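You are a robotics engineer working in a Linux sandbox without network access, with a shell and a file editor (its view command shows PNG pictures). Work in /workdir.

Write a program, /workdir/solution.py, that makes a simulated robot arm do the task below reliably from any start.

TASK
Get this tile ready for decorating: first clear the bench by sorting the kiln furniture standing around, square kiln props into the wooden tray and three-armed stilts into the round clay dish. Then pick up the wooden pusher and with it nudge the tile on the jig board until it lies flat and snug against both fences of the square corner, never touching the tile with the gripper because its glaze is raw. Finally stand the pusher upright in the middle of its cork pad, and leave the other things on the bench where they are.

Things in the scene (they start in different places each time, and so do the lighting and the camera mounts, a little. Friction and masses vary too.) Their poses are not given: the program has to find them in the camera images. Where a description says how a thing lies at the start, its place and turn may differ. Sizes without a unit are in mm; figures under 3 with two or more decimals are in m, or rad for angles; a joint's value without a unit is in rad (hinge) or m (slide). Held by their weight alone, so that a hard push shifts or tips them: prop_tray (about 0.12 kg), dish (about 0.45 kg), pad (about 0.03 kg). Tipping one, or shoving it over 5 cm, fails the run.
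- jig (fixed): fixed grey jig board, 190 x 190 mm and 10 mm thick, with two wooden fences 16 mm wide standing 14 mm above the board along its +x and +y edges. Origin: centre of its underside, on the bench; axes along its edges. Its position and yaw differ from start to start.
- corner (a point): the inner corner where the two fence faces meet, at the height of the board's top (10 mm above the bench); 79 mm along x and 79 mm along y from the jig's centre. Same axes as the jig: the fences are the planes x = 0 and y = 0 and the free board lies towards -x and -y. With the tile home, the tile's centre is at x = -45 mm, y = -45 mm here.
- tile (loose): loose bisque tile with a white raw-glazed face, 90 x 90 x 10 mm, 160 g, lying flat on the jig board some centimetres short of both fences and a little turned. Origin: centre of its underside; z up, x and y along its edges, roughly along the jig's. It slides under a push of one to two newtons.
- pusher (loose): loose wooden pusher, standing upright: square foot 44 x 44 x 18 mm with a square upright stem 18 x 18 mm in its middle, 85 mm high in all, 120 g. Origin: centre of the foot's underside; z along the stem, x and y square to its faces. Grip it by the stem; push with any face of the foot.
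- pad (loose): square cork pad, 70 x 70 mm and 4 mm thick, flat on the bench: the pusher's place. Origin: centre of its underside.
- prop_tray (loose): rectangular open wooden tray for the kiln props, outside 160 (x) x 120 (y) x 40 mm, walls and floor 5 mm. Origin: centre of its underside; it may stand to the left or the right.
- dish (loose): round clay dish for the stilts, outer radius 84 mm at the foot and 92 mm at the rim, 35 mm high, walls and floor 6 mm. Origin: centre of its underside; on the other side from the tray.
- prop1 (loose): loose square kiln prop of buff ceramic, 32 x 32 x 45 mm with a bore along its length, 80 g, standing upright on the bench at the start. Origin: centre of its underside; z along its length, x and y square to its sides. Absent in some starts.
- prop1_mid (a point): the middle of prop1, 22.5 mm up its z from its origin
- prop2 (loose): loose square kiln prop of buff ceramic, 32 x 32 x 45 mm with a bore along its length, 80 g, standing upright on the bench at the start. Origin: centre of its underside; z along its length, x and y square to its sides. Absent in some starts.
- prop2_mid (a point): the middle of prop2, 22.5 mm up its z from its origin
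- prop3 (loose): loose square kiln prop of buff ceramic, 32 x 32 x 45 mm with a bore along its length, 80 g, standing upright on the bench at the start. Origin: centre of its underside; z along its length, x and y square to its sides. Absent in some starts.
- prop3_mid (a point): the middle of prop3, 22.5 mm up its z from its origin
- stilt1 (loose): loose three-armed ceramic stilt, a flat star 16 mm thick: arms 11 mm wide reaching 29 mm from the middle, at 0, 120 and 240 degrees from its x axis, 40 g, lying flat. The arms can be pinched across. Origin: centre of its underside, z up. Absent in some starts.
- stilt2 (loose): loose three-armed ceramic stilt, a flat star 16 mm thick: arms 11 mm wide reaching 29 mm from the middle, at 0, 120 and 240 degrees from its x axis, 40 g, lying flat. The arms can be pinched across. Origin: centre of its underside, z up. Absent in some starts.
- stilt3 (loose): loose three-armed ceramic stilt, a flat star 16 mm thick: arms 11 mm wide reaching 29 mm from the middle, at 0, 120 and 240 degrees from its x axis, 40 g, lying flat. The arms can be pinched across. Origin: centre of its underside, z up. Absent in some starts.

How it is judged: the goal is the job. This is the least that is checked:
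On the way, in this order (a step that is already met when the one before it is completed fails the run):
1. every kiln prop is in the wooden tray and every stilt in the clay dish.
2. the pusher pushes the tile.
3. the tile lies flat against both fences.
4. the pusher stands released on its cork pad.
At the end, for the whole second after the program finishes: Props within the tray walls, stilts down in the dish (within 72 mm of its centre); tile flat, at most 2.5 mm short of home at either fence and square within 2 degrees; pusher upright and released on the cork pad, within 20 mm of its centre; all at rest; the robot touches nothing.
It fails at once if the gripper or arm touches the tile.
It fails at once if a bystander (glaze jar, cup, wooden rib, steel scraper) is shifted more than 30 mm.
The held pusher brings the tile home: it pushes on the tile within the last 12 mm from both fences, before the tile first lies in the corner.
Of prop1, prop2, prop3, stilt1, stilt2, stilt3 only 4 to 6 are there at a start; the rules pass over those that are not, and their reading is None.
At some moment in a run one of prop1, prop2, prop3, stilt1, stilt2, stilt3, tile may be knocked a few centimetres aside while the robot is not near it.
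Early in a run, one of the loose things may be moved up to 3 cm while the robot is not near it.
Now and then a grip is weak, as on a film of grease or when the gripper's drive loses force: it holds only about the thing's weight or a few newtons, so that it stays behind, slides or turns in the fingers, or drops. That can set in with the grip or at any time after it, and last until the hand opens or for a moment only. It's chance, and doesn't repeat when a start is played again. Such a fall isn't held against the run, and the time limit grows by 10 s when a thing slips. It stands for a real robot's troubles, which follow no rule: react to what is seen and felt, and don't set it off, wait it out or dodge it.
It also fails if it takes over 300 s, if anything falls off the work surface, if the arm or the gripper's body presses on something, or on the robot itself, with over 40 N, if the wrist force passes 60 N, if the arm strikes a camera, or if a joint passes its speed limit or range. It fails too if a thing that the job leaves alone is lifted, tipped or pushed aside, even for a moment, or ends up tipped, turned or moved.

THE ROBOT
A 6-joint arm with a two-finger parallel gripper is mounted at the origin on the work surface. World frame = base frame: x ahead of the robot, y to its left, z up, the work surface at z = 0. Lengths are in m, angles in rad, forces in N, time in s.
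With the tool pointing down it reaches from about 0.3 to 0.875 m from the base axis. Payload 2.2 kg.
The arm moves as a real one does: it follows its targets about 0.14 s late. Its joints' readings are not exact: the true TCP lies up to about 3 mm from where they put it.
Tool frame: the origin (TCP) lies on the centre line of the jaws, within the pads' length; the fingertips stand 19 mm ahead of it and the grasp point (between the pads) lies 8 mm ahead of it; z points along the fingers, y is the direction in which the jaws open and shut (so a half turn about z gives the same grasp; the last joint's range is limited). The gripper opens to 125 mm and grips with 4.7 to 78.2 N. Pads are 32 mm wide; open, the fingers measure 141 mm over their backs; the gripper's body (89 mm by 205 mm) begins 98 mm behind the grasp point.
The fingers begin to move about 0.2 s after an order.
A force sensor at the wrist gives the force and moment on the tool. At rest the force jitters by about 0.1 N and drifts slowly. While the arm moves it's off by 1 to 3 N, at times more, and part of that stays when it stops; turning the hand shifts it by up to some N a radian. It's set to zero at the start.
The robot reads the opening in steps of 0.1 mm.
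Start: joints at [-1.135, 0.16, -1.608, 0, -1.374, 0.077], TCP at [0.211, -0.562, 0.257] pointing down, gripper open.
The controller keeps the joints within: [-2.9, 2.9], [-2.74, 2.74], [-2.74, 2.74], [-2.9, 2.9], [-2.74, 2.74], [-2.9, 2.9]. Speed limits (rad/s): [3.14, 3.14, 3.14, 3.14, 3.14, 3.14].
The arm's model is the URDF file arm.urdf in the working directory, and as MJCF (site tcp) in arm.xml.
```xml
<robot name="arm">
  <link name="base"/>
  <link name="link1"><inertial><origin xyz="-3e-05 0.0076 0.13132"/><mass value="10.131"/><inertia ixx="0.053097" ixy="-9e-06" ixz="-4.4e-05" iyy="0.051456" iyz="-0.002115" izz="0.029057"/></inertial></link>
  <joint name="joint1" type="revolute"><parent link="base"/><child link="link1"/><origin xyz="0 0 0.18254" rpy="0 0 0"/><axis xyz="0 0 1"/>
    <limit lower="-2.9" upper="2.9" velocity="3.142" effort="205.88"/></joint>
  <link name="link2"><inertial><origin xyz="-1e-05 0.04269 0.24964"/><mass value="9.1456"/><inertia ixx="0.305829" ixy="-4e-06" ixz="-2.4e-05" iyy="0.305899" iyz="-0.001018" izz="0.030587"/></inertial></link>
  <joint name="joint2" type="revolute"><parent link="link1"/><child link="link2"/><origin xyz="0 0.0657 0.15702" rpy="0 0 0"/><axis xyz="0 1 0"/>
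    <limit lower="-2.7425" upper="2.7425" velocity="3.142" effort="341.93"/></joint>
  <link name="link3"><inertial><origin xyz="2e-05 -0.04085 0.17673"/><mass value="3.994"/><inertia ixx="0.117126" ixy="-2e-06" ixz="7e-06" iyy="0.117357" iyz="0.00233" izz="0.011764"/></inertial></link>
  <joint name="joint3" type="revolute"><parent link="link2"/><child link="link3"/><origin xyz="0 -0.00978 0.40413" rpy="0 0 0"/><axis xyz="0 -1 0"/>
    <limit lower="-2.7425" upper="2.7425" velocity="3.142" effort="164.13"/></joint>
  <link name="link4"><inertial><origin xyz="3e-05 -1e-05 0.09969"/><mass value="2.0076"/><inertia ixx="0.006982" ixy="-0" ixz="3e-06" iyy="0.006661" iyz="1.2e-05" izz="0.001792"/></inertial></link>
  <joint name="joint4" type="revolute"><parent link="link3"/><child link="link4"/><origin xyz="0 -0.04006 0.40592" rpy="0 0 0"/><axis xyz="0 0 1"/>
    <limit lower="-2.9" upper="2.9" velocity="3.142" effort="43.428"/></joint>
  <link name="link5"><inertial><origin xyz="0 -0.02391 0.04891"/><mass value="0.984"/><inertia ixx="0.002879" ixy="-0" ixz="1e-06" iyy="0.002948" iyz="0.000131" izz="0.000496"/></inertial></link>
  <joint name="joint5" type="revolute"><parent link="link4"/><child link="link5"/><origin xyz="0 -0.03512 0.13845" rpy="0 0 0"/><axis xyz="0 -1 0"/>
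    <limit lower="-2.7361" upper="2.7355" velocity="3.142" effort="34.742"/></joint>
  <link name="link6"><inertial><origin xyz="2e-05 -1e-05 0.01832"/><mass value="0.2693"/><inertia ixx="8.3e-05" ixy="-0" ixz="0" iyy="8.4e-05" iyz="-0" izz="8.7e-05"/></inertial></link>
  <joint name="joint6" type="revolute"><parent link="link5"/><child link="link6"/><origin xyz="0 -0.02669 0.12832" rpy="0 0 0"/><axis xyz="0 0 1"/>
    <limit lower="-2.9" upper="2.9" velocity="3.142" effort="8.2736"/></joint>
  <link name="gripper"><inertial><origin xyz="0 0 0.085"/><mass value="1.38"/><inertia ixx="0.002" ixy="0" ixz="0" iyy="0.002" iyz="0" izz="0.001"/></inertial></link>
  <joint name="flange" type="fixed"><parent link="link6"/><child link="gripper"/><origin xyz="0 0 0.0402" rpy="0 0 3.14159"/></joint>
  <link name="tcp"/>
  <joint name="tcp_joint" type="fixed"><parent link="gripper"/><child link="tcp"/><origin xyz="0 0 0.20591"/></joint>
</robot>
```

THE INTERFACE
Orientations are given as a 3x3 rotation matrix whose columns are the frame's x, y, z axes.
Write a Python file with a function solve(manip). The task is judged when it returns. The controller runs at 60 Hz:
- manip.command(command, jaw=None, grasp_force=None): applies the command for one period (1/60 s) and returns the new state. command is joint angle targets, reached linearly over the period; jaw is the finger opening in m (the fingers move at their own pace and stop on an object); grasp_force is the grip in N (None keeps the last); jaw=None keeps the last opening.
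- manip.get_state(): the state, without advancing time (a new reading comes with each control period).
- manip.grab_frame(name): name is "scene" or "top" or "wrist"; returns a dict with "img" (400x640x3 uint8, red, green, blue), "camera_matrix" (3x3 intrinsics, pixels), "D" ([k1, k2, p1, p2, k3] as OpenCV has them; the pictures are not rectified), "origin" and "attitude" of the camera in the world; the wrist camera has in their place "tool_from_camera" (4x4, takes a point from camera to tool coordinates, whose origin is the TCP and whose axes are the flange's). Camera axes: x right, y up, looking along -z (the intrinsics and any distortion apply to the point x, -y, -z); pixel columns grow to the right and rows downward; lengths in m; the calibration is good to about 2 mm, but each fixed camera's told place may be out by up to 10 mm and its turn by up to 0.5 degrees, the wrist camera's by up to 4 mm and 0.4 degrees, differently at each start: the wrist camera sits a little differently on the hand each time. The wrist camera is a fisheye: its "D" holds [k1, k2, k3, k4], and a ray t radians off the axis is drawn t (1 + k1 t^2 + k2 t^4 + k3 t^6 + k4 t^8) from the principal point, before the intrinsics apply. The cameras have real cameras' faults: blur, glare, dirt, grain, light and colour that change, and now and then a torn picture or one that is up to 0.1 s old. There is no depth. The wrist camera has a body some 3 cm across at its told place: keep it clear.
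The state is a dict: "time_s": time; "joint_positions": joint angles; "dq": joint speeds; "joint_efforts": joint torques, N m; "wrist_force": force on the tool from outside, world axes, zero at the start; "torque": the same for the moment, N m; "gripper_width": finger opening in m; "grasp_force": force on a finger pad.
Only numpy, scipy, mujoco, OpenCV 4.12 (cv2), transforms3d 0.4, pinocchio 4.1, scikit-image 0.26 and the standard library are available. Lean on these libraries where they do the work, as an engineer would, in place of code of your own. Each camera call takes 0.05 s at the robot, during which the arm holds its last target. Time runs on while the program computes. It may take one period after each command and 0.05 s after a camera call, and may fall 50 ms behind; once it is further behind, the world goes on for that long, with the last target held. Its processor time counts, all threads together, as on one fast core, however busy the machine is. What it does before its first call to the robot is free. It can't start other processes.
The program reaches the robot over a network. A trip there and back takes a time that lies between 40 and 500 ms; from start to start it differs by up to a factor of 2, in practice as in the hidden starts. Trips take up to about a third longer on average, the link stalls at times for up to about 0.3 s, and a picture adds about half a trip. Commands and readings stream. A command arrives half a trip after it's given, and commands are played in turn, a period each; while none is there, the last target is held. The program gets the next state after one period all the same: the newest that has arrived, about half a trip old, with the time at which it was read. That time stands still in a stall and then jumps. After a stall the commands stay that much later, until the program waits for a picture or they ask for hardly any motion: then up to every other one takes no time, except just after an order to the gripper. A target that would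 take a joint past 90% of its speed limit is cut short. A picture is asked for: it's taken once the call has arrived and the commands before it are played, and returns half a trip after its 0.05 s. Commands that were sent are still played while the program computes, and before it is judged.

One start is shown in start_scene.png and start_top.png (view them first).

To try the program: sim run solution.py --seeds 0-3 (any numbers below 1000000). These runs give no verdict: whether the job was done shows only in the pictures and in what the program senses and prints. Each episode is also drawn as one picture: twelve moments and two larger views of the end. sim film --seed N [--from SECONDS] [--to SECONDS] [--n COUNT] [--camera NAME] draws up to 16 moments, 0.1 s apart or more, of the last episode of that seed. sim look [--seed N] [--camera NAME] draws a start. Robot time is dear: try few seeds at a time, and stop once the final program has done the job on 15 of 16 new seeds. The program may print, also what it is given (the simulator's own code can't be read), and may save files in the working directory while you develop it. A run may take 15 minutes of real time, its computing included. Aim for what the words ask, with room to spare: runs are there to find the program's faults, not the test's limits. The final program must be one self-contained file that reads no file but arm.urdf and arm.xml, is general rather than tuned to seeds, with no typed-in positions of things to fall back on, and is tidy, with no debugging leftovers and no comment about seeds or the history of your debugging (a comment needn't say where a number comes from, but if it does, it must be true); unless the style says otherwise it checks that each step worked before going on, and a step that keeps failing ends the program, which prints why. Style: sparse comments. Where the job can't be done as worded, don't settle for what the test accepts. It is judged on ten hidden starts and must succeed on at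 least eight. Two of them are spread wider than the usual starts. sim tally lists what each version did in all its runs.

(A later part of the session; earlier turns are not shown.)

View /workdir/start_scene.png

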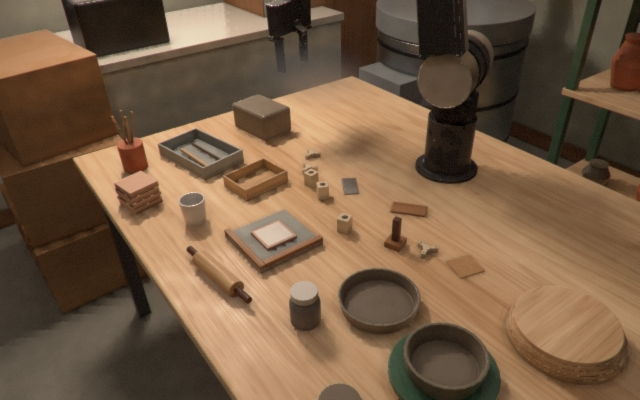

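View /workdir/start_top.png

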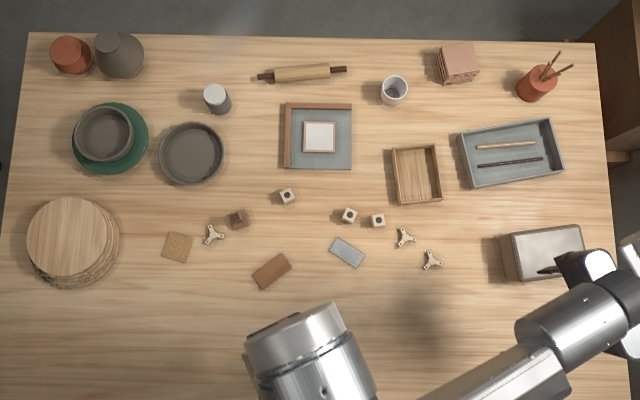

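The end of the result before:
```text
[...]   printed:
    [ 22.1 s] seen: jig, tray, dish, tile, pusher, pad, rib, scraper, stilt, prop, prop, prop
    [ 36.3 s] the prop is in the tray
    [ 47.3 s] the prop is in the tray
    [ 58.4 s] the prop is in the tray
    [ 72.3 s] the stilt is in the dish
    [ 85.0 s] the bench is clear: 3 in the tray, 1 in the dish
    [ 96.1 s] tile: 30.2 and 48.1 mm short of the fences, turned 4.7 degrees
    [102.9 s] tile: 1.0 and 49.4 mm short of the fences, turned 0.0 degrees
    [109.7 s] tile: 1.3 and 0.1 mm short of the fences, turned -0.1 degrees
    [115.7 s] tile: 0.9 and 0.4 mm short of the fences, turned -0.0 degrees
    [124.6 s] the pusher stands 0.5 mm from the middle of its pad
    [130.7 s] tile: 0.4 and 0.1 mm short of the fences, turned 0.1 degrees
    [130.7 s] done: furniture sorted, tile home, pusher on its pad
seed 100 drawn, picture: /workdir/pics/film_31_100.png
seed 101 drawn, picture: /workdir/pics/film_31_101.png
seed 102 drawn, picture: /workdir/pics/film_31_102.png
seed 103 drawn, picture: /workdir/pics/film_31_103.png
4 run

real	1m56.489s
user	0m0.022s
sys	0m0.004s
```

```bash
cd /workdir; sim film --seed 101 --from 105 --to 112 --n 12 --camera wrist; cat > ends.py <<'E'
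import sys,cv2,numpy as np
I=[cv2.imread(f)[675:] for f in sys.argv[1:]]
cv2.imwrite('m.png',np.vstack(I))
E
python ends.py pics/film_31_10*.png
```

View /workdir/m.png

```text
picture: /workdir/pics/part_0_101.png
```

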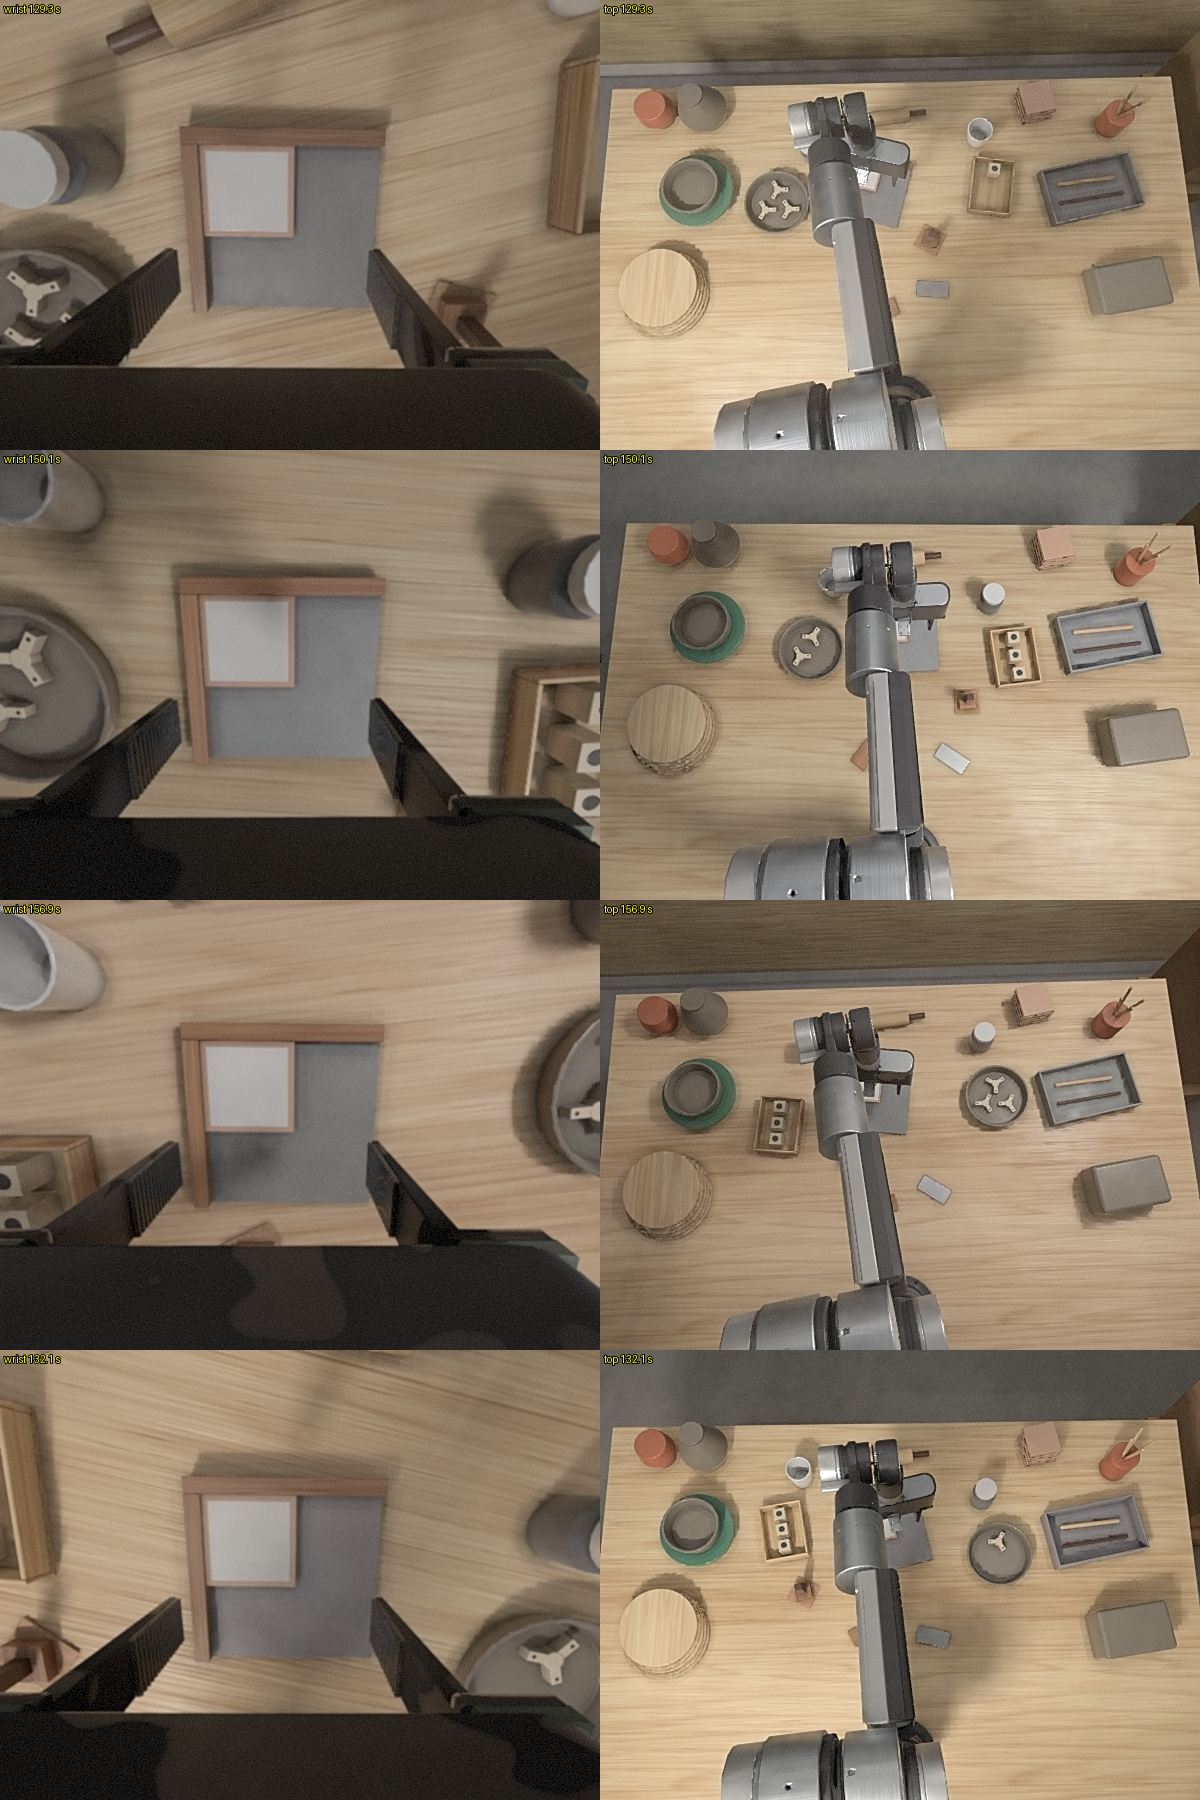

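View /workdir/pics/part_0_101.png

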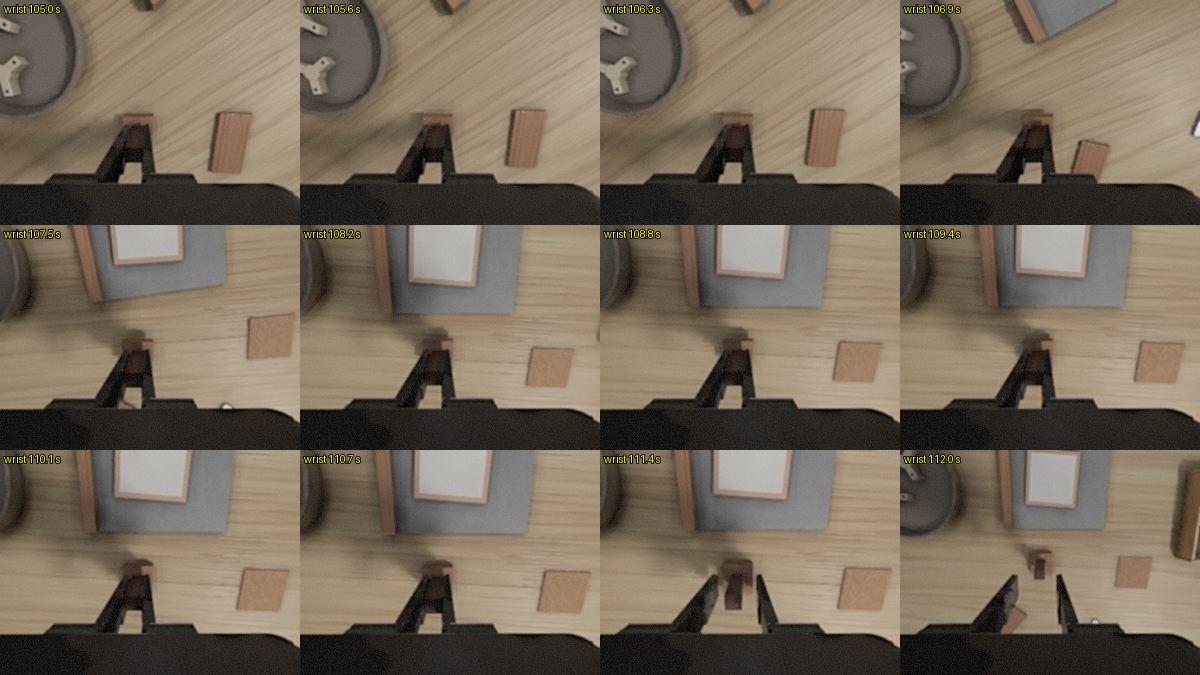

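```bash
cd /workdir; sim run solution.py --seeds 104-109 | grep -v "is in the"
```

```text
seed 104: ran (161.05 s, 6.31 s of it while the program computed)
  peaks (forces smoothed over 0.04 s; joint_speed as a share of its limit): {'wrist_N': 7.41, 'joint_speed': 0.45}
  printed:
    [ 22.6 s] seen: jig, tray, dish, tile, pusher, pad, rib, scraper, prop, stilt, stilt, prop, prop, stilt
    [114.8 s] the bench is clear: 3 in the tray, 3 in the dish
    [126.5 s] tile: 42.0 and 31.0 mm short of the fences, turned -2.4 degrees
    [132.6 s] tile: 1.5 and 29.3 mm short of the fences, turned 0.3 degrees
    [138.6 s] tile: 2.7 and 0.2 mm short of the fences, turned 0.2 degrees
    [144.4 s] tile: 0.9 and -0.6 mm short of the fences, turned 0.1 degrees
    [153.4 s] the pusher stands 1.0 mm from the middle of its pad
    [159.7 s] tile: 0.7 and 0.2 mm short of the fences, turned 0.0 degrees
    [159.7 s] done: furniture sorted, tile home, pusher on its pad
seed 105: ran (141.29 s, 5.87 s of it while the program computed)
  peaks (forces smoothed over 0.04 s; joint_speed as a share of its limit): {'wrist_N': 7.19, 'joint_speed': 0.41}
  printed:
    [ 21.9 s] seen: jig, tray, dish, tile, pusher, pad, rib, scraper, prop, stilt, stilt, prop, prop
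    [ 94.4 s] the bench is clear: 3 in the tray, 2 in the dish
    [106.3 s] tile: 41.3 and 45.6 mm short of the fences, turned 1.1 degrees
    [112.4 s] tile: 0.4 and 45.8 mm short of the fences, turned -0.0 degrees
    [118.6 s] tile: 1.9 and 0.1 mm short of the fences, turned 0.1 degrees
    [124.0 s] tile: 0.3 and -0.1 mm short of the fences, turned 0.1 degrees
    [133.6 s] the pusher stands 0.3 mm from the middle of its pad
    [139.9 s] tile: -0.3 and 0.4 mm short of the fences, turned -0.2 degrees
    [139.9 s] done: furniture sorted, tile home, pusher on its pad
seed 106: ran (158.3 s, 6.21 s of it while the program computed)
  peaks (forces smoothed over 0.04 s; joint_speed as a share of its limit): {'wrist_N': 7.07, 'joint_speed': 0.41}
  printed:
    [ 22.4 s] seen: jig, tray, dish, tile, pusher, pad, rib, scraper, prop, stilt, stilt, stilt, prop, prop
    [114.1 s] the bench is clear: 3 in the tray, 3 in the dish
    [124.9 s] tile: 27.2 and 46.9 mm short of the fences, turned -8.9 degrees
    [131.8 s] tile: 1.0 and 45.0 mm short of the fences, turned 0.2 degrees
    [138.0 s] tile: 2.0 and 0.2 mm short of the fences, turned 0.5 degrees
    [143.5 s] tile: 0.8 and -0.3 mm short of the fences, turned 0.0 degrees
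    [150.7 s] the pusher stands 1.6 mm from the middle of its pad
    [156.9 s] tile: 0.4 and 0.1 mm short of the fences, turned -0.1 degrees
    [156.9 s] done: furniture sorted, tile home, pusher on its pad
seed 107: ran (158.46 s, 6.59 s of it while the program computed)
  peaks (forces smoothed over 0.04 s; joint_speed as a share of its limit): {'wrist_N': 13.88, 'joint_speed': 0.43}
  printed:
    [ 22.1 s] seen: jig, tray, dish, tile, pusher, pad, rib, scraper, stilt, prop, prop, stilt, stilt, prop
    [ 26.7 s] the stilt slipped out of the hand
    [ 28.4 s] found the stilt again
    [ 81.0 s] the grip feels weak
    [110.7 s] the bench is clear: 3 in the tray, 3 in the dish
    [121.8 s] tile: 39.2 and 48.9 mm short of the fences, turned 14.0 degrees
    [129.2 s] tile: 0.8 and 50.2 mm short of the fences, turned 0.0 degrees
    [135.9 s] tile: 1.4 and 0.2 mm short of the fences, turned 0.1 degrees
    [141.4 s] tile: 0.9 and 0.3 mm short of the fences, turned -0.0 degrees
    [151.0 s] the pusher stands 0.5 mm from the middle of its pad
    [157.1 s] tile: 0.6 and 0.1 mm short of the fences, turned 0.1 degrees
    [157.1 s] done: furniture sorted, tile home, pusher on its pad
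seed 108: ran (140.27 s, 6.08 s of it while the program computed)
  peaks (forces smoothed over 0.04 s; joint_speed as a share of its limit): {'wrist_N': 7.7, 'joint_speed': 0.43}
  printed:
    [ 21.6 s] seen: jig, tray, dish, tile, pusher, pad, rib, scraper, prop, prop, stilt, stilt, prop
    [ 25.6 s] the grip feels weak
    [ 41.9 s] the grip feels weak
    [ 65.0 s] the grip feels weak
    [ 96.2 s] the bench is clear: 3 in the tray, 2 in the dish
    [108.2 s] tile: 50.6 and 50.0 mm short of the fences, turned 11.2 degrees
    [116.0 s] tile: 0.9 and 50.4 mm short of the fences, turned 0.0 degrees
    [122.6 s] tile: 0.9 and 0.2 mm short of the fences, turned 0.3 degrees
    [132.8 s] the pusher stands 3.6 mm from the middle of its pad
    [138.9 s] tile: 1.3 and 0.1 mm short of the fences, turned 0.0 degrees
    [138.9 s] done: furniture sorted, tile home, pusher on its pad
seed 109: ran (145.69 s, 6.06 s of it while the program computed)
  peaks (forces smoothed over 0.04 s; joint_speed as a share of its limit): {'wrist_N': 7.21, 'joint_speed': 0.46}
  printed:
    [ 21.8 s] seen: jig, tray, dish, tile, pusher, pad, rib, scraper, prop, stilt, stilt, stilt, prop, prop
    [103.9 s] the bench is clear: 3 in the tray, 3 in the dish
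    [112.9 s] tile: 36.0 and 44.9 mm short of the fences, turned 0.3 degrees
    [118.4 s] tile: 1.0 and 44.5 mm short of the fences, turned 0.1 degrees
    [124.6 s] tile: -0.5 and 0.3 mm short of the fences, turned 1.1 degrees
    [130.3 s] tile: 1.0 and -0.8 mm short of the fences, turned 0.1 degrees
    [138.4 s] the pusher stands 1.1 mm from the middle of its pad
    [144.3 s] tile: -0.1 and 0.3 mm short of the fences, turned -0.0 degrees
    [144.3 s] done: furniture sorted, tile home, pusher on its pad
seed 104 drawn, picture: /workdir/pics/film_37_104.png
seed 105 drawn, picture: /workdir/pics/film_37_105.png
seed 106 drawn, picture: /workdir/pics/film_37_106.png
seed 107 drawn, picture: /workdir/pics/film_37_107.png
seed 108 drawn, picture: /workdir/pics/film_37_108.png
seed 109 drawn, picture: /workdir/pics/film_37_109.png
6 run
```

```bash
cd /workdir; cat head.py tail.py | cmp - solution.py && echo unchanged; python ends.py pics/film_37_10*.png; python -c "
import cv2,numpy as np
m=cv2.imread('m.png'); cv2.imwrite('m.png',np.hstack([m[:1350],m[1350:]]))"; sim run solution.py --seeds 110-115 | grep -v "is in the"
```

View /workdir/m.png

```text
unchanged
seed 110: ran (199.74 s, 9.98 s of it while the program computed)
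  peaks (forces smoothed over 0.04 s; joint_speed as a share of its limit): {'wrist_N': 7.31, 'joint_speed': 0.41}
  printed:
    [ 22.4 s] seen: jig, tray, dish, tile, pusher, pad, rib, scraper, prop, stilt, prop, prop, stilt, stilt
    [ 26.9 s] the stilt slipped out of the hand
    [ 28.7 s] found the stilt again
    [ 59.3 s] the grip feels weak
    [ 73.0 s] the grip feels weak
    [120.6 s] no fallen prop there after all
    [138.6 s] no fallen prop there after all
    [151.9 s] the bench is clear: 3 in the tray, 3 in the dish
    [165.6 s] tile: 45.4 and 28.3 mm short of the fences, turned 5.9 degrees
    [172.3 s] tile: 0.9 and 29.5 mm short of the fences, turned 0.0 degrees
    [178.6 s] tile: 2.0 and 0.2 mm short of the fences, turned -0.0 degrees
    [184.0 s] tile: 0.9 and -0.4 mm short of the fences, turned 0.0 degrees
    [191.9 s] the pusher stands 0.5 mm from the middle of its pad
    [198.3 s] tile: 0.3 and -0.3 mm short of the fences, turned -0.0 degrees
    [198.3 s] done: furniture sorted, tile home, pusher on its pad
seed 111: ran (142.67 s, 6.06 s of it while the program computed)
  peaks (forces smoothed over 0.04 s; joint_speed as a share of its limit): {'wrist_N': 7.07, 'joint_speed': 0.41}
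  printed:
    [ 22.2 s] seen: jig, tray, dish, tile, pusher, pad, rib, scraper, prop, prop, stilt, stilt, prop
    [ 26.5 s] no prop there after all
    [ 86.5 s] the bench is clear: 2 in the tray, 2 in the dish
    [ 96.5 s] the grip feels weak
    [ 97.6 s] the grip feels weak
    [ 97.6 s] the pusher was missed; taking it anew
    [105.0 s] tile: 31.7 and 48.2 mm short of the fences, turned 13.4 degrees
    [112.7 s] tile: 0.4 and 49.3 mm short of the fences, turned -0.0 degrees
    [119.3 s] tile: 1.2 and 0.0 mm short of the fences, turned -0.1 degrees
    [125.0 s] tile: 0.1 and 0.1 mm short of the fences, turned -0.1 degrees
    [134.9 s] the pusher stands 1.1 mm from the middle of its pad
    [141.3 s] tile: 0.0 and 0.3 mm short of the fences, turned -0.0 degrees
    [141.3 s] done: furniture sorted, tile home, pusher on its pad
seed 112: ran (133.04 s, 6.22 s of it while the program computed)
  peaks (forces smoothed over 0.04 s; joint_speed as a share of its limit): {'wrist_N': 7.85, 'joint_speed': 0.42}
  printed:
    [ 22.7 s] seen: jig, tray, dish, tile, pusher, pad, rib, scraper, prop, prop, stilt, prop, stilt
    [ 92.1 s] the bench is clear: 3 in the tray, 2 in the dish
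    [102.9 s] tile: 48.7 and 38.3 mm short of the fences, turned -6.7 degrees
    [110.4 s] tile: 1.8 and 38.0 mm short of the fences, turned 0.0 degrees
    [116.5 s] tile: 0.9 and 0.3 mm short of the fences, turned -0.0 degrees
    [124.5 s] the pusher stands 0.5 mm from the middle of its pad
    [131.6 s] tile: 0.6 and -0.1 mm short of the fences, turned -0.1 degrees
    [131.6 s] done: furniture sorted, tile home, pusher on its pad
seed 113: ran (133.87 s, 5.84 s of it while the program computed)
  peaks (forces smoothed over 0.04 s; joint_speed as a share of its limit): {'wrist_N': 7.33, 'joint_speed': 0.41}
  printed:
    [ 22.2 s] seen: jig, tray, dish, tile, pusher, pad, rib, scraper, prop, stilt, stilt, prop
    [ 40.5 s] the grip feels weak
    [ 84.2 s] the bench is clear: 2 in the tray, 2 in the dish
    [ 98.2 s] tile: 39.3 and 26.1 mm short of the fences, turned -9.4 degrees
    [106.0 s] tile: 0.3 and 24.2 mm short of the fences, turned 0.1 degrees
    [111.7 s] tile: 1.1 and 0.3 mm short of the fences, turned 0.1 degrees
    [117.6 s] tile: 0.1 and 0.1 mm short of the fences, turned -0.0 degrees
    [126.6 s] the pusher stands 0.8 mm from the middle of its pad
    [132.5 s] tile: 0.1 and 0.3 mm short of the fences, turned -0.1 degrees
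    [132.5 s] done: furniture sorted, tile home, pusher on its pad
seed 114: ran (133.26 s, 5.96 s of it while the program computed)
  peaks (forces smoothed over 0.04 s; joint_speed as a share of its limit): {'wrist_N': 7.43, 'joint_speed': 0.41}
  printed:
    [ 22.0 s] seen: jig, tray, dish, tile, pusher, pad, rib, scraper, prop, prop, prop, stilt, prop
    [ 53.4 s] no prop there after all
    [ 88.6 s] the bench is clear: 3 in the tray, 1 in the dish
    [100.8 s] tile: 36.0 and 34.8 mm short of the fences, turned 0.3 degrees
    [106.2 s] tile: 0.8 and 34.4 mm short of the fences, turned -0.0 degrees
    [112.3 s] tile: 1.2 and 0.7 mm short of the fences, turned 0.6 degrees
    [117.8 s] tile: 0.6 and 0.2 mm short of the fences, turned 0.0 degrees
    [125.3 s] the pusher stands 0.9 mm from the middle of its pad
    [131.9 s] tile: 0.3 and 0.1 mm short of the fences, turned 0.1 degrees
    [131.9 s] done: furniture sorted, tile home, pusher on its pad
seed 115: ran (138.62 s, 5.73 s of it while the program computed)
  peaks (forces smoothed over 0.04 s; joint_speed as a share of its limit): {'wrist_N': 8.02, 'joint_speed': 0.44}
  printed:
    [ 22.8 s] seen: jig, tray, dish, tile, pusher, pad, rib, scraper, prop, stilt, stilt, prop, prop
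    [ 98.5 s] the bench is clear: 3 in the tray, 2 in the dish
    [106.0 s] the grip feels weak
    [110.2 s] tile: 51.0 and 47.7 mm short of the fences, turned -2.5 degrees
    [116.5 s] tile: 0.3 and 45.3 mm short of the fences, turned 0.0 degrees
    [122.9 s] tile: 0.7 and 0.5 mm short of the fences, turned 0.4 degrees
    [130.5 s] the pusher stands 0.8 mm from the middle of its pad
    [137.2 s] tile: 1.4 and 0.4 mm short of the fences, turned 0.2 degrees
    [137.2 s] done: furniture sorted, tile home, pusher on its pad
seed 110 drawn, picture: /workdir/pics/film_43_110.png
seed 111 drawn, picture: /workdir/pics/film_43_111.png
seed 112 drawn, picture: /workdir/pics/film_43_112.png
seed 113 drawn, picture: /workdir/pics/film_43_113.png
seed 114 drawn, picture: /workdir/pics/film_43_114.png
seed 115 drawn, picture: /workdir/pics/film_43_115.png
6 run
```

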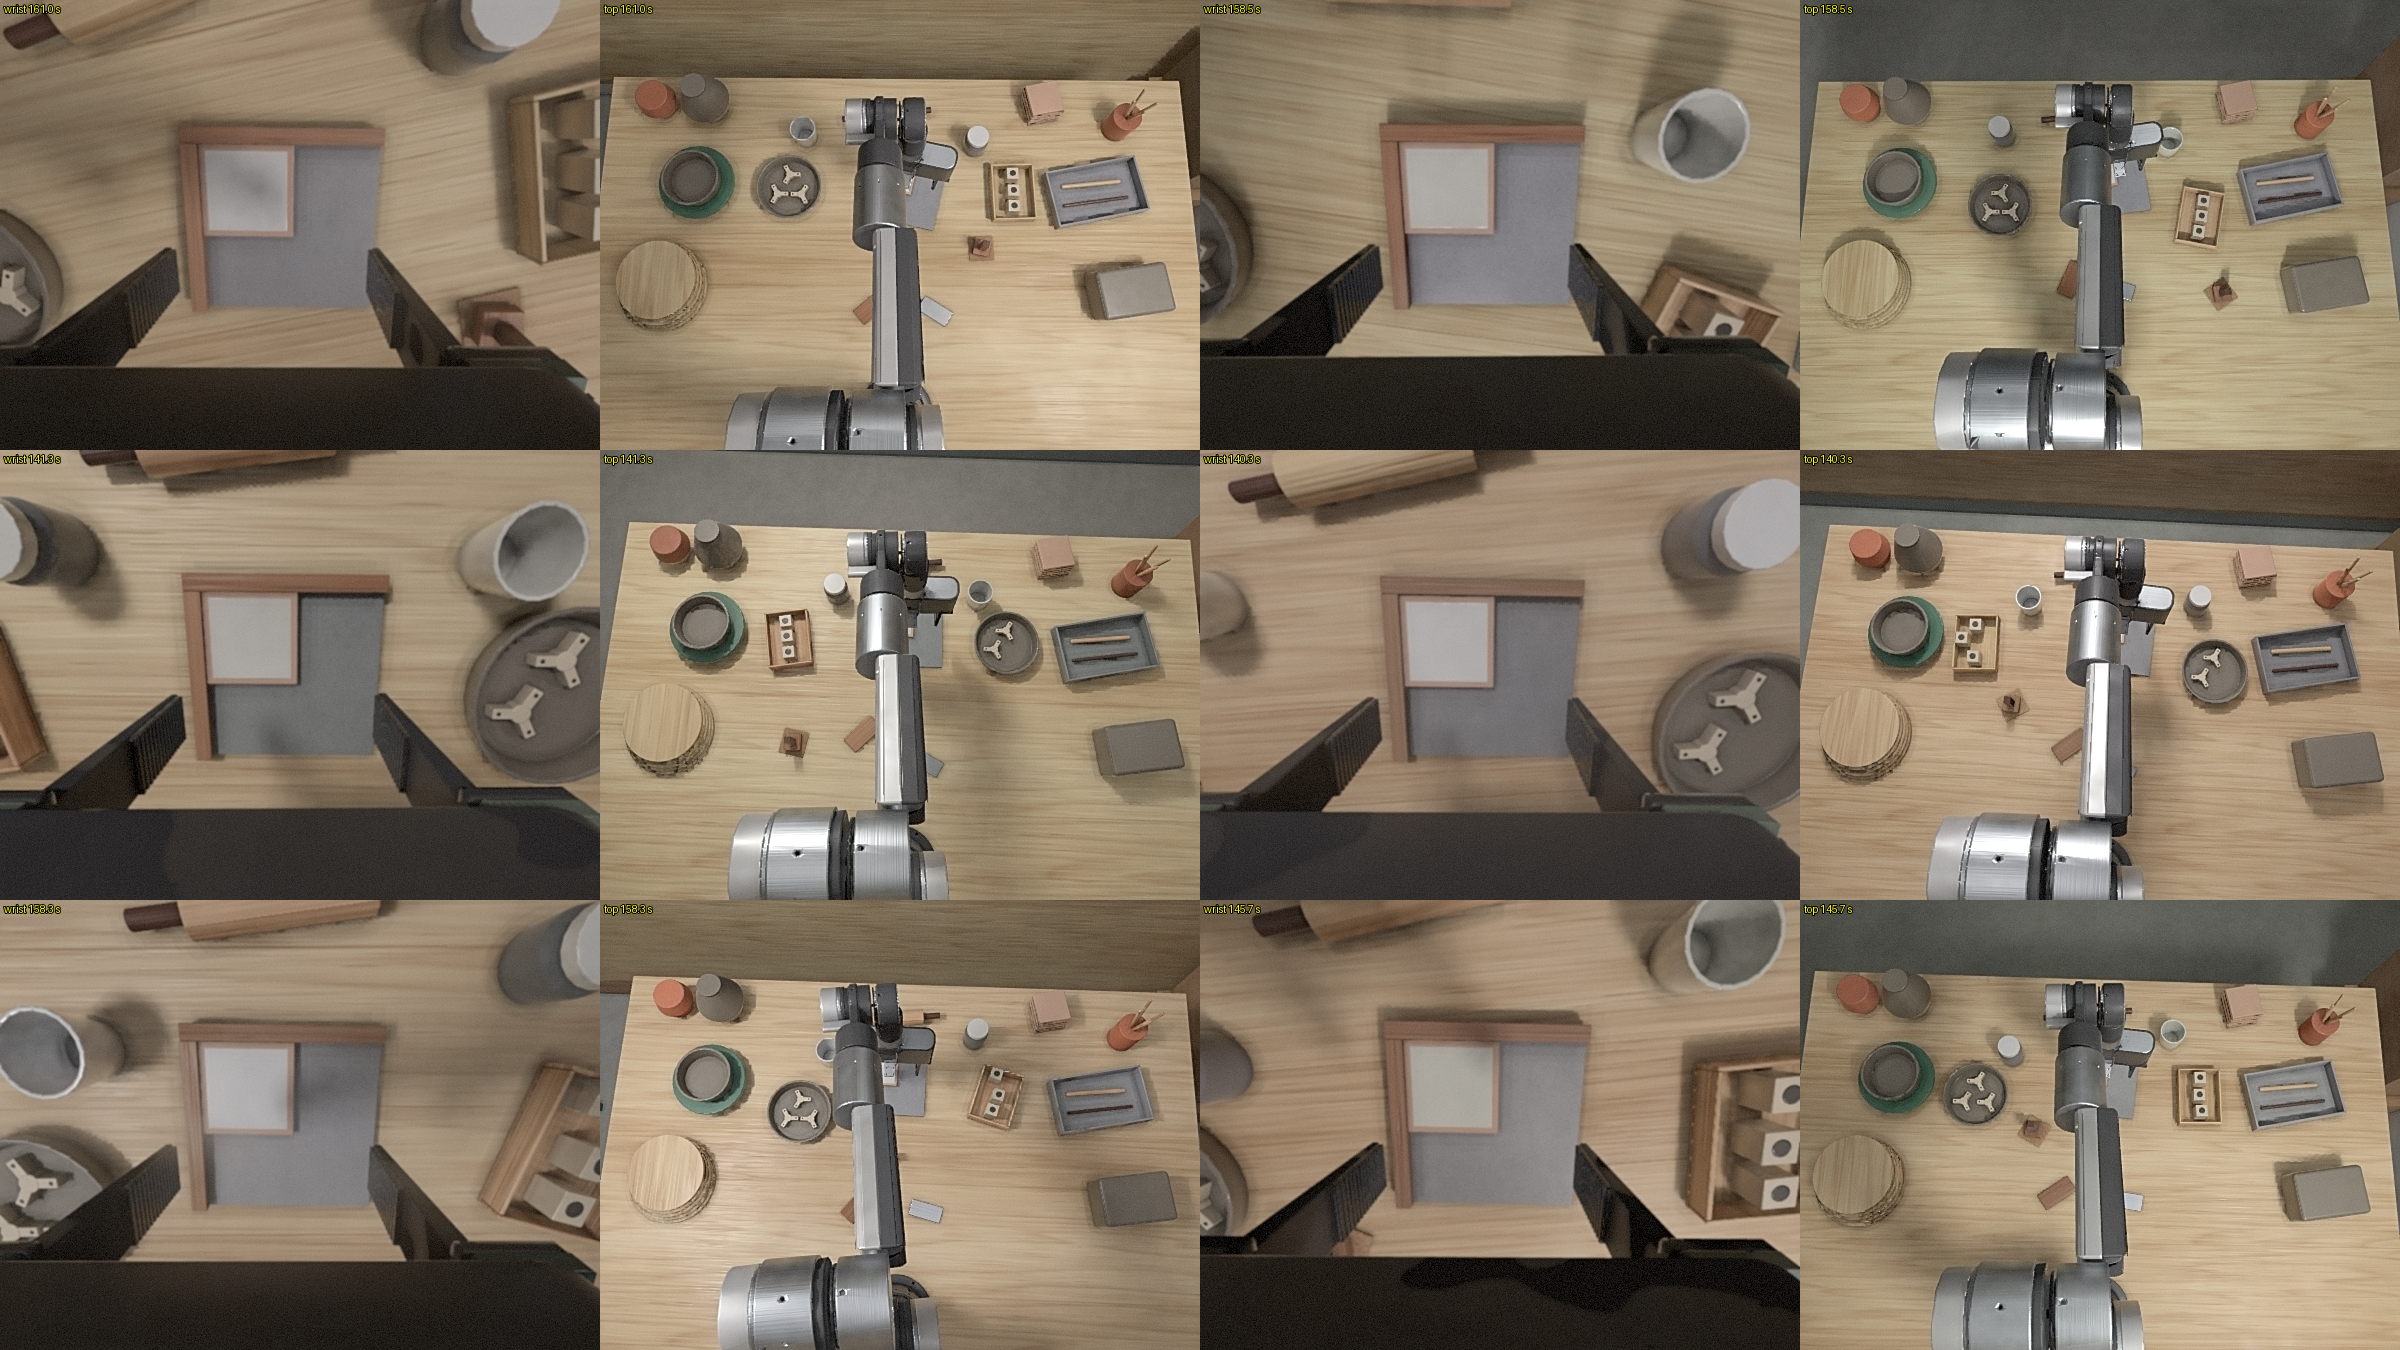

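```bash
cd /workdir; python ends.py pics/film_43_11*.png; python -c "
import cv2,numpy as np
m=cv2.imread('m.png'); cv2.imwrite('m.png',np.hstack([m[:1350],m[1350:]]))"; sim film --seed 110 --from 116 --to 121 --n 8 --camera wrist; cp $(ls -t pics/part_*110.png | head -1) m0.png; sim tally solution.py
```

View /workdir/m.png

View /workdir/m0.png

```text
picture: /workdir/pics/part_1_110.png
version 1, probe.py: 1 runs, on seeds 0; peak wrist force 1 N, highest fall 0 mm, largest shift of a thing to be left alone 0 mm
version 2, collect.py: 3 runs, on seeds 0-2; peak wrist force 4 N, highest fall 0 mm, largest shift of a thing to be left alone 0 mm
version 3, dev.py: 1 runs, on seeds 0; peak wrist force 6 N, highest fall 0 mm, largest shift of a thing to be left alone 0 mm
version 4, dev.py: 1 runs, on seeds 0; peak wrist force 9 N, highest fall 0 mm, largest shift of a thing to be left alone 0 mm
version 5, dev.py: 2 runs, on seeds 1-2; peak wrist force 6 N, highest fall 0 mm, largest shift of a thing to be left alone 0 mm
version 6, devp.py: 2 runs, on seeds 1-2; peak wrist force 26 N, highest fall 0 mm, largest shift of a thing to be left alone 0 mm
version 7, dev.py: 3 runs, on seeds 2-4; peak wrist force 8 N, highest fall 0 mm, largest shift of a thing to be left alone 0 mm
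version 8, devd.py: 3 runs, on seeds 5-7; peak wrist force 5 N, highest fall 86 mm, largest shift of a thing to be left alone 0 mm
version 9, dev.py: 4 runs, on seeds 6-9; peak wrist force 8 N, highest fall 0 mm, largest shift of a thing to be left alone 0 mm
version 10, dev.py: 4 runs, on seeds 21,23-24,29; peak wrist force 12 N, highest fall 13 mm, largest shift of a thing to be left alone 0 mm
version 11, devp.py: 3 runs, on seeds 10-12; peak wrist force 8 N, highest fall 7 mm, largest shift of a thing to be left alone 0 mm
version 12, solution.py as it stands: 16 runs, on seeds 100-115; peak wrist force 14 N, highest fall 1 mm, largest shift of a thing to be left alone 0 mm
```

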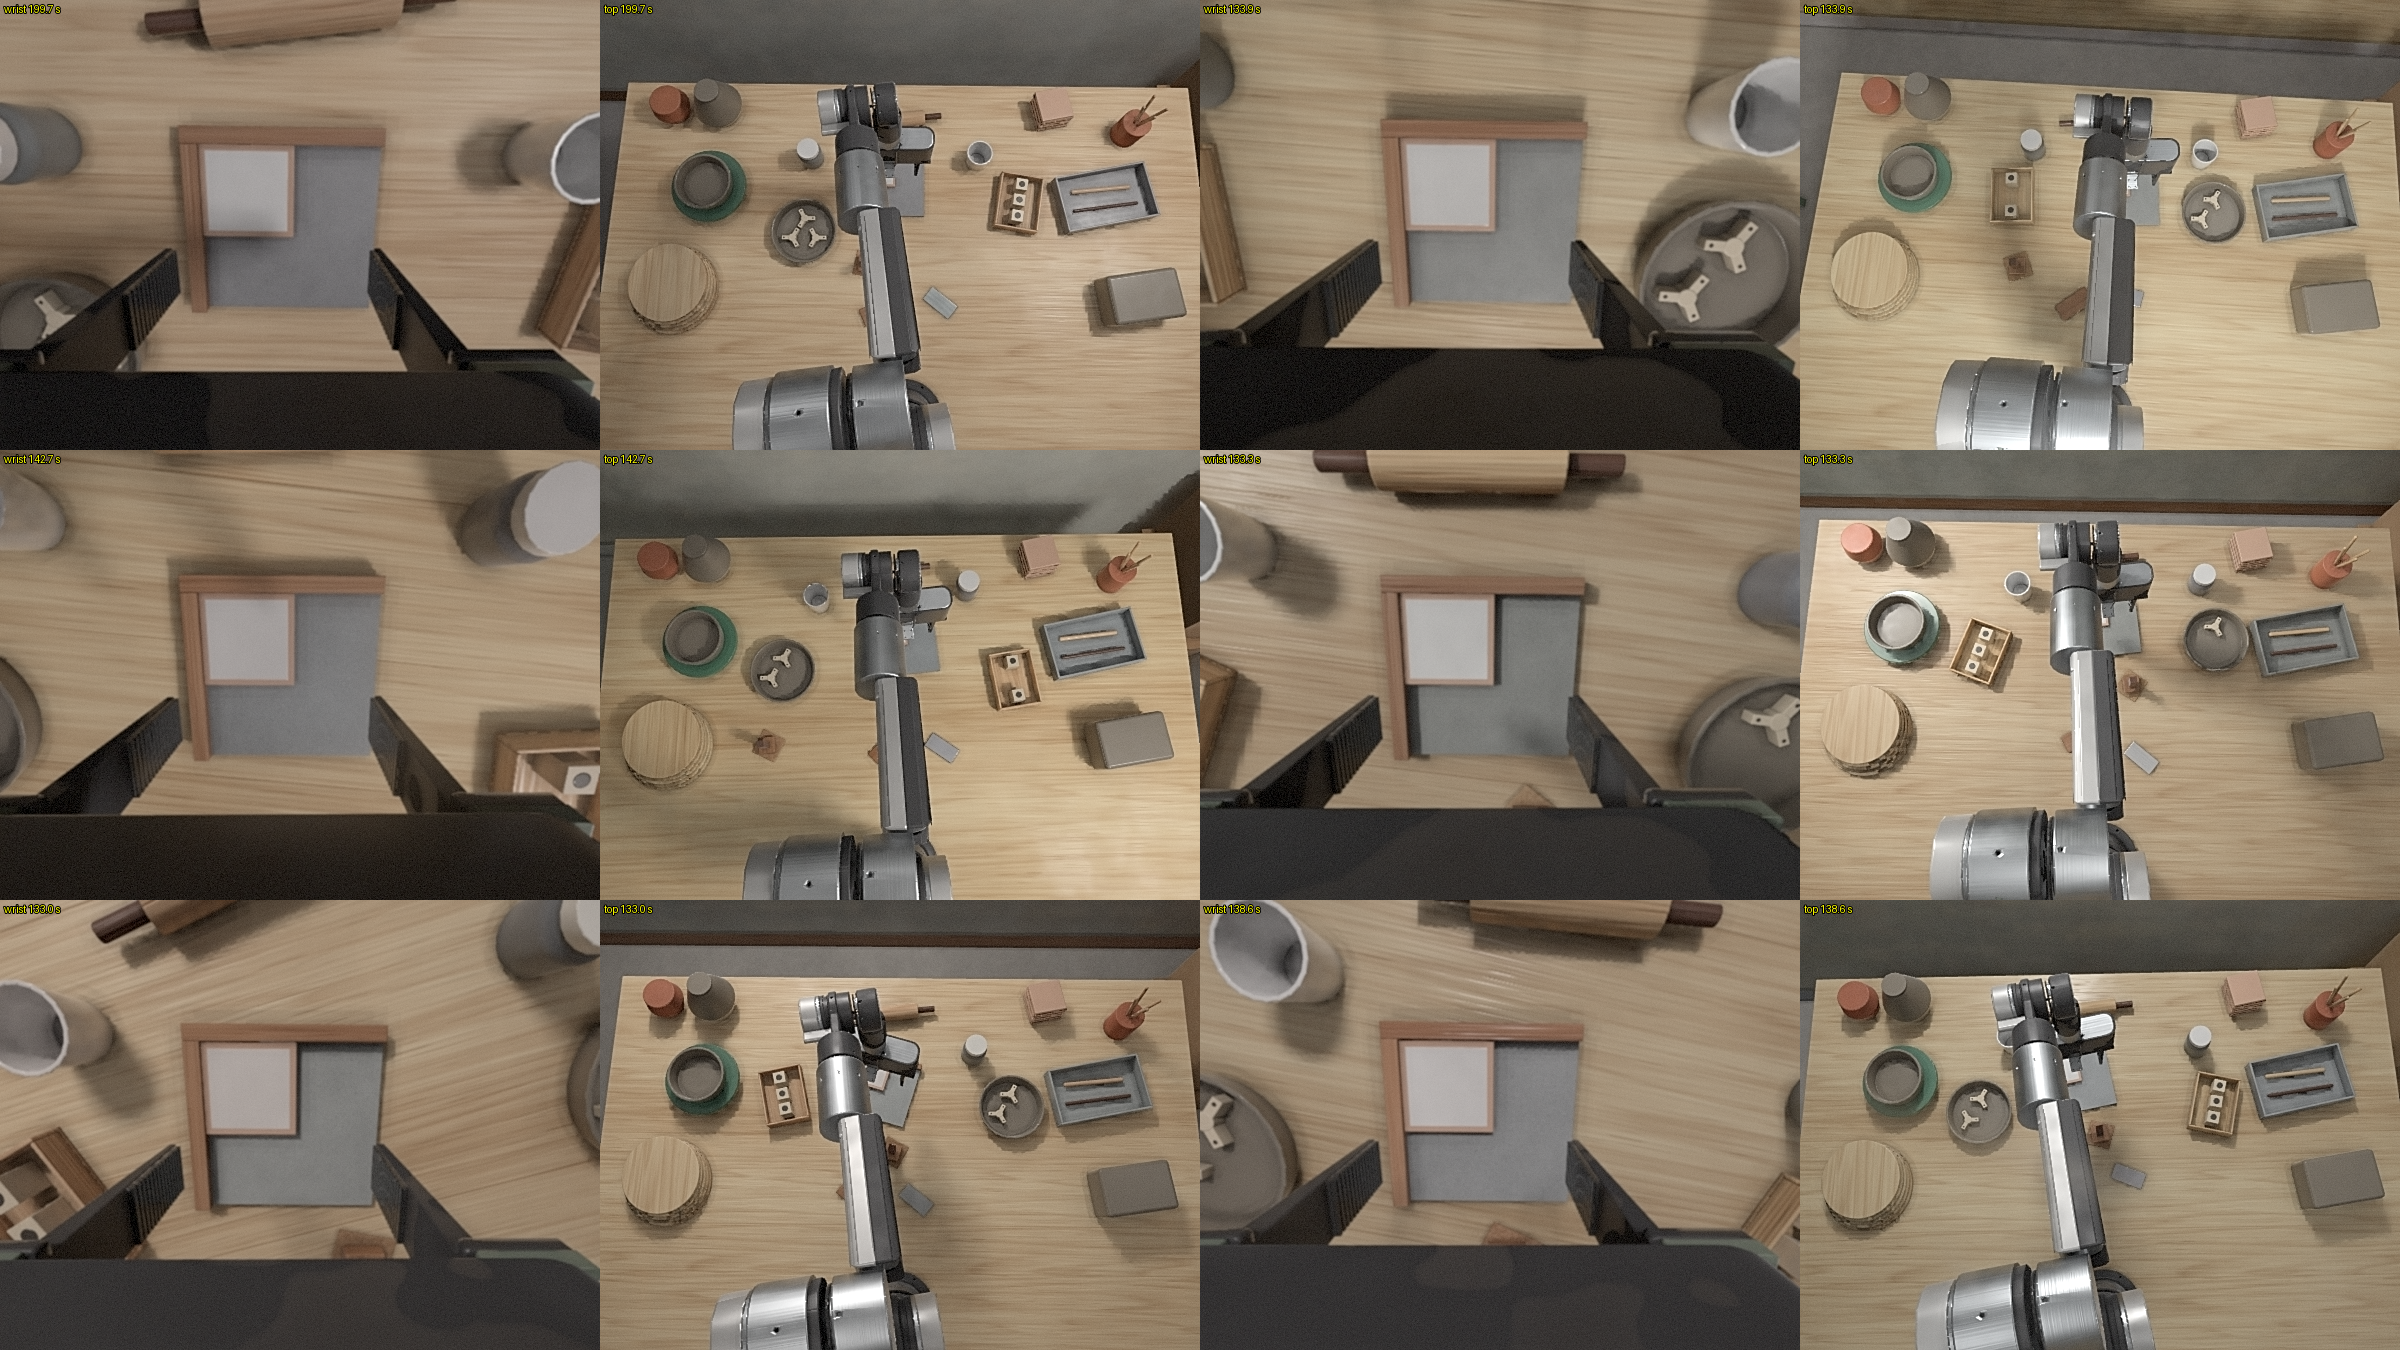

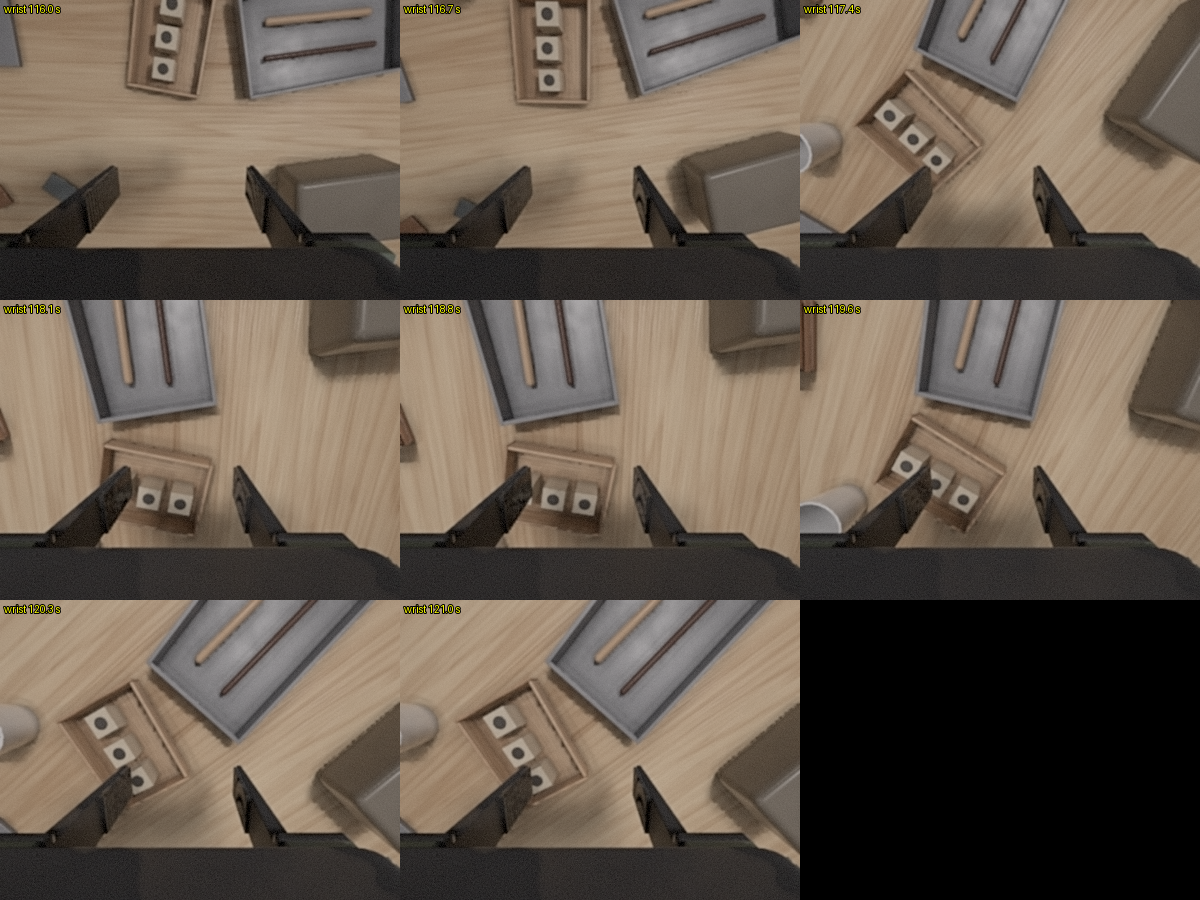

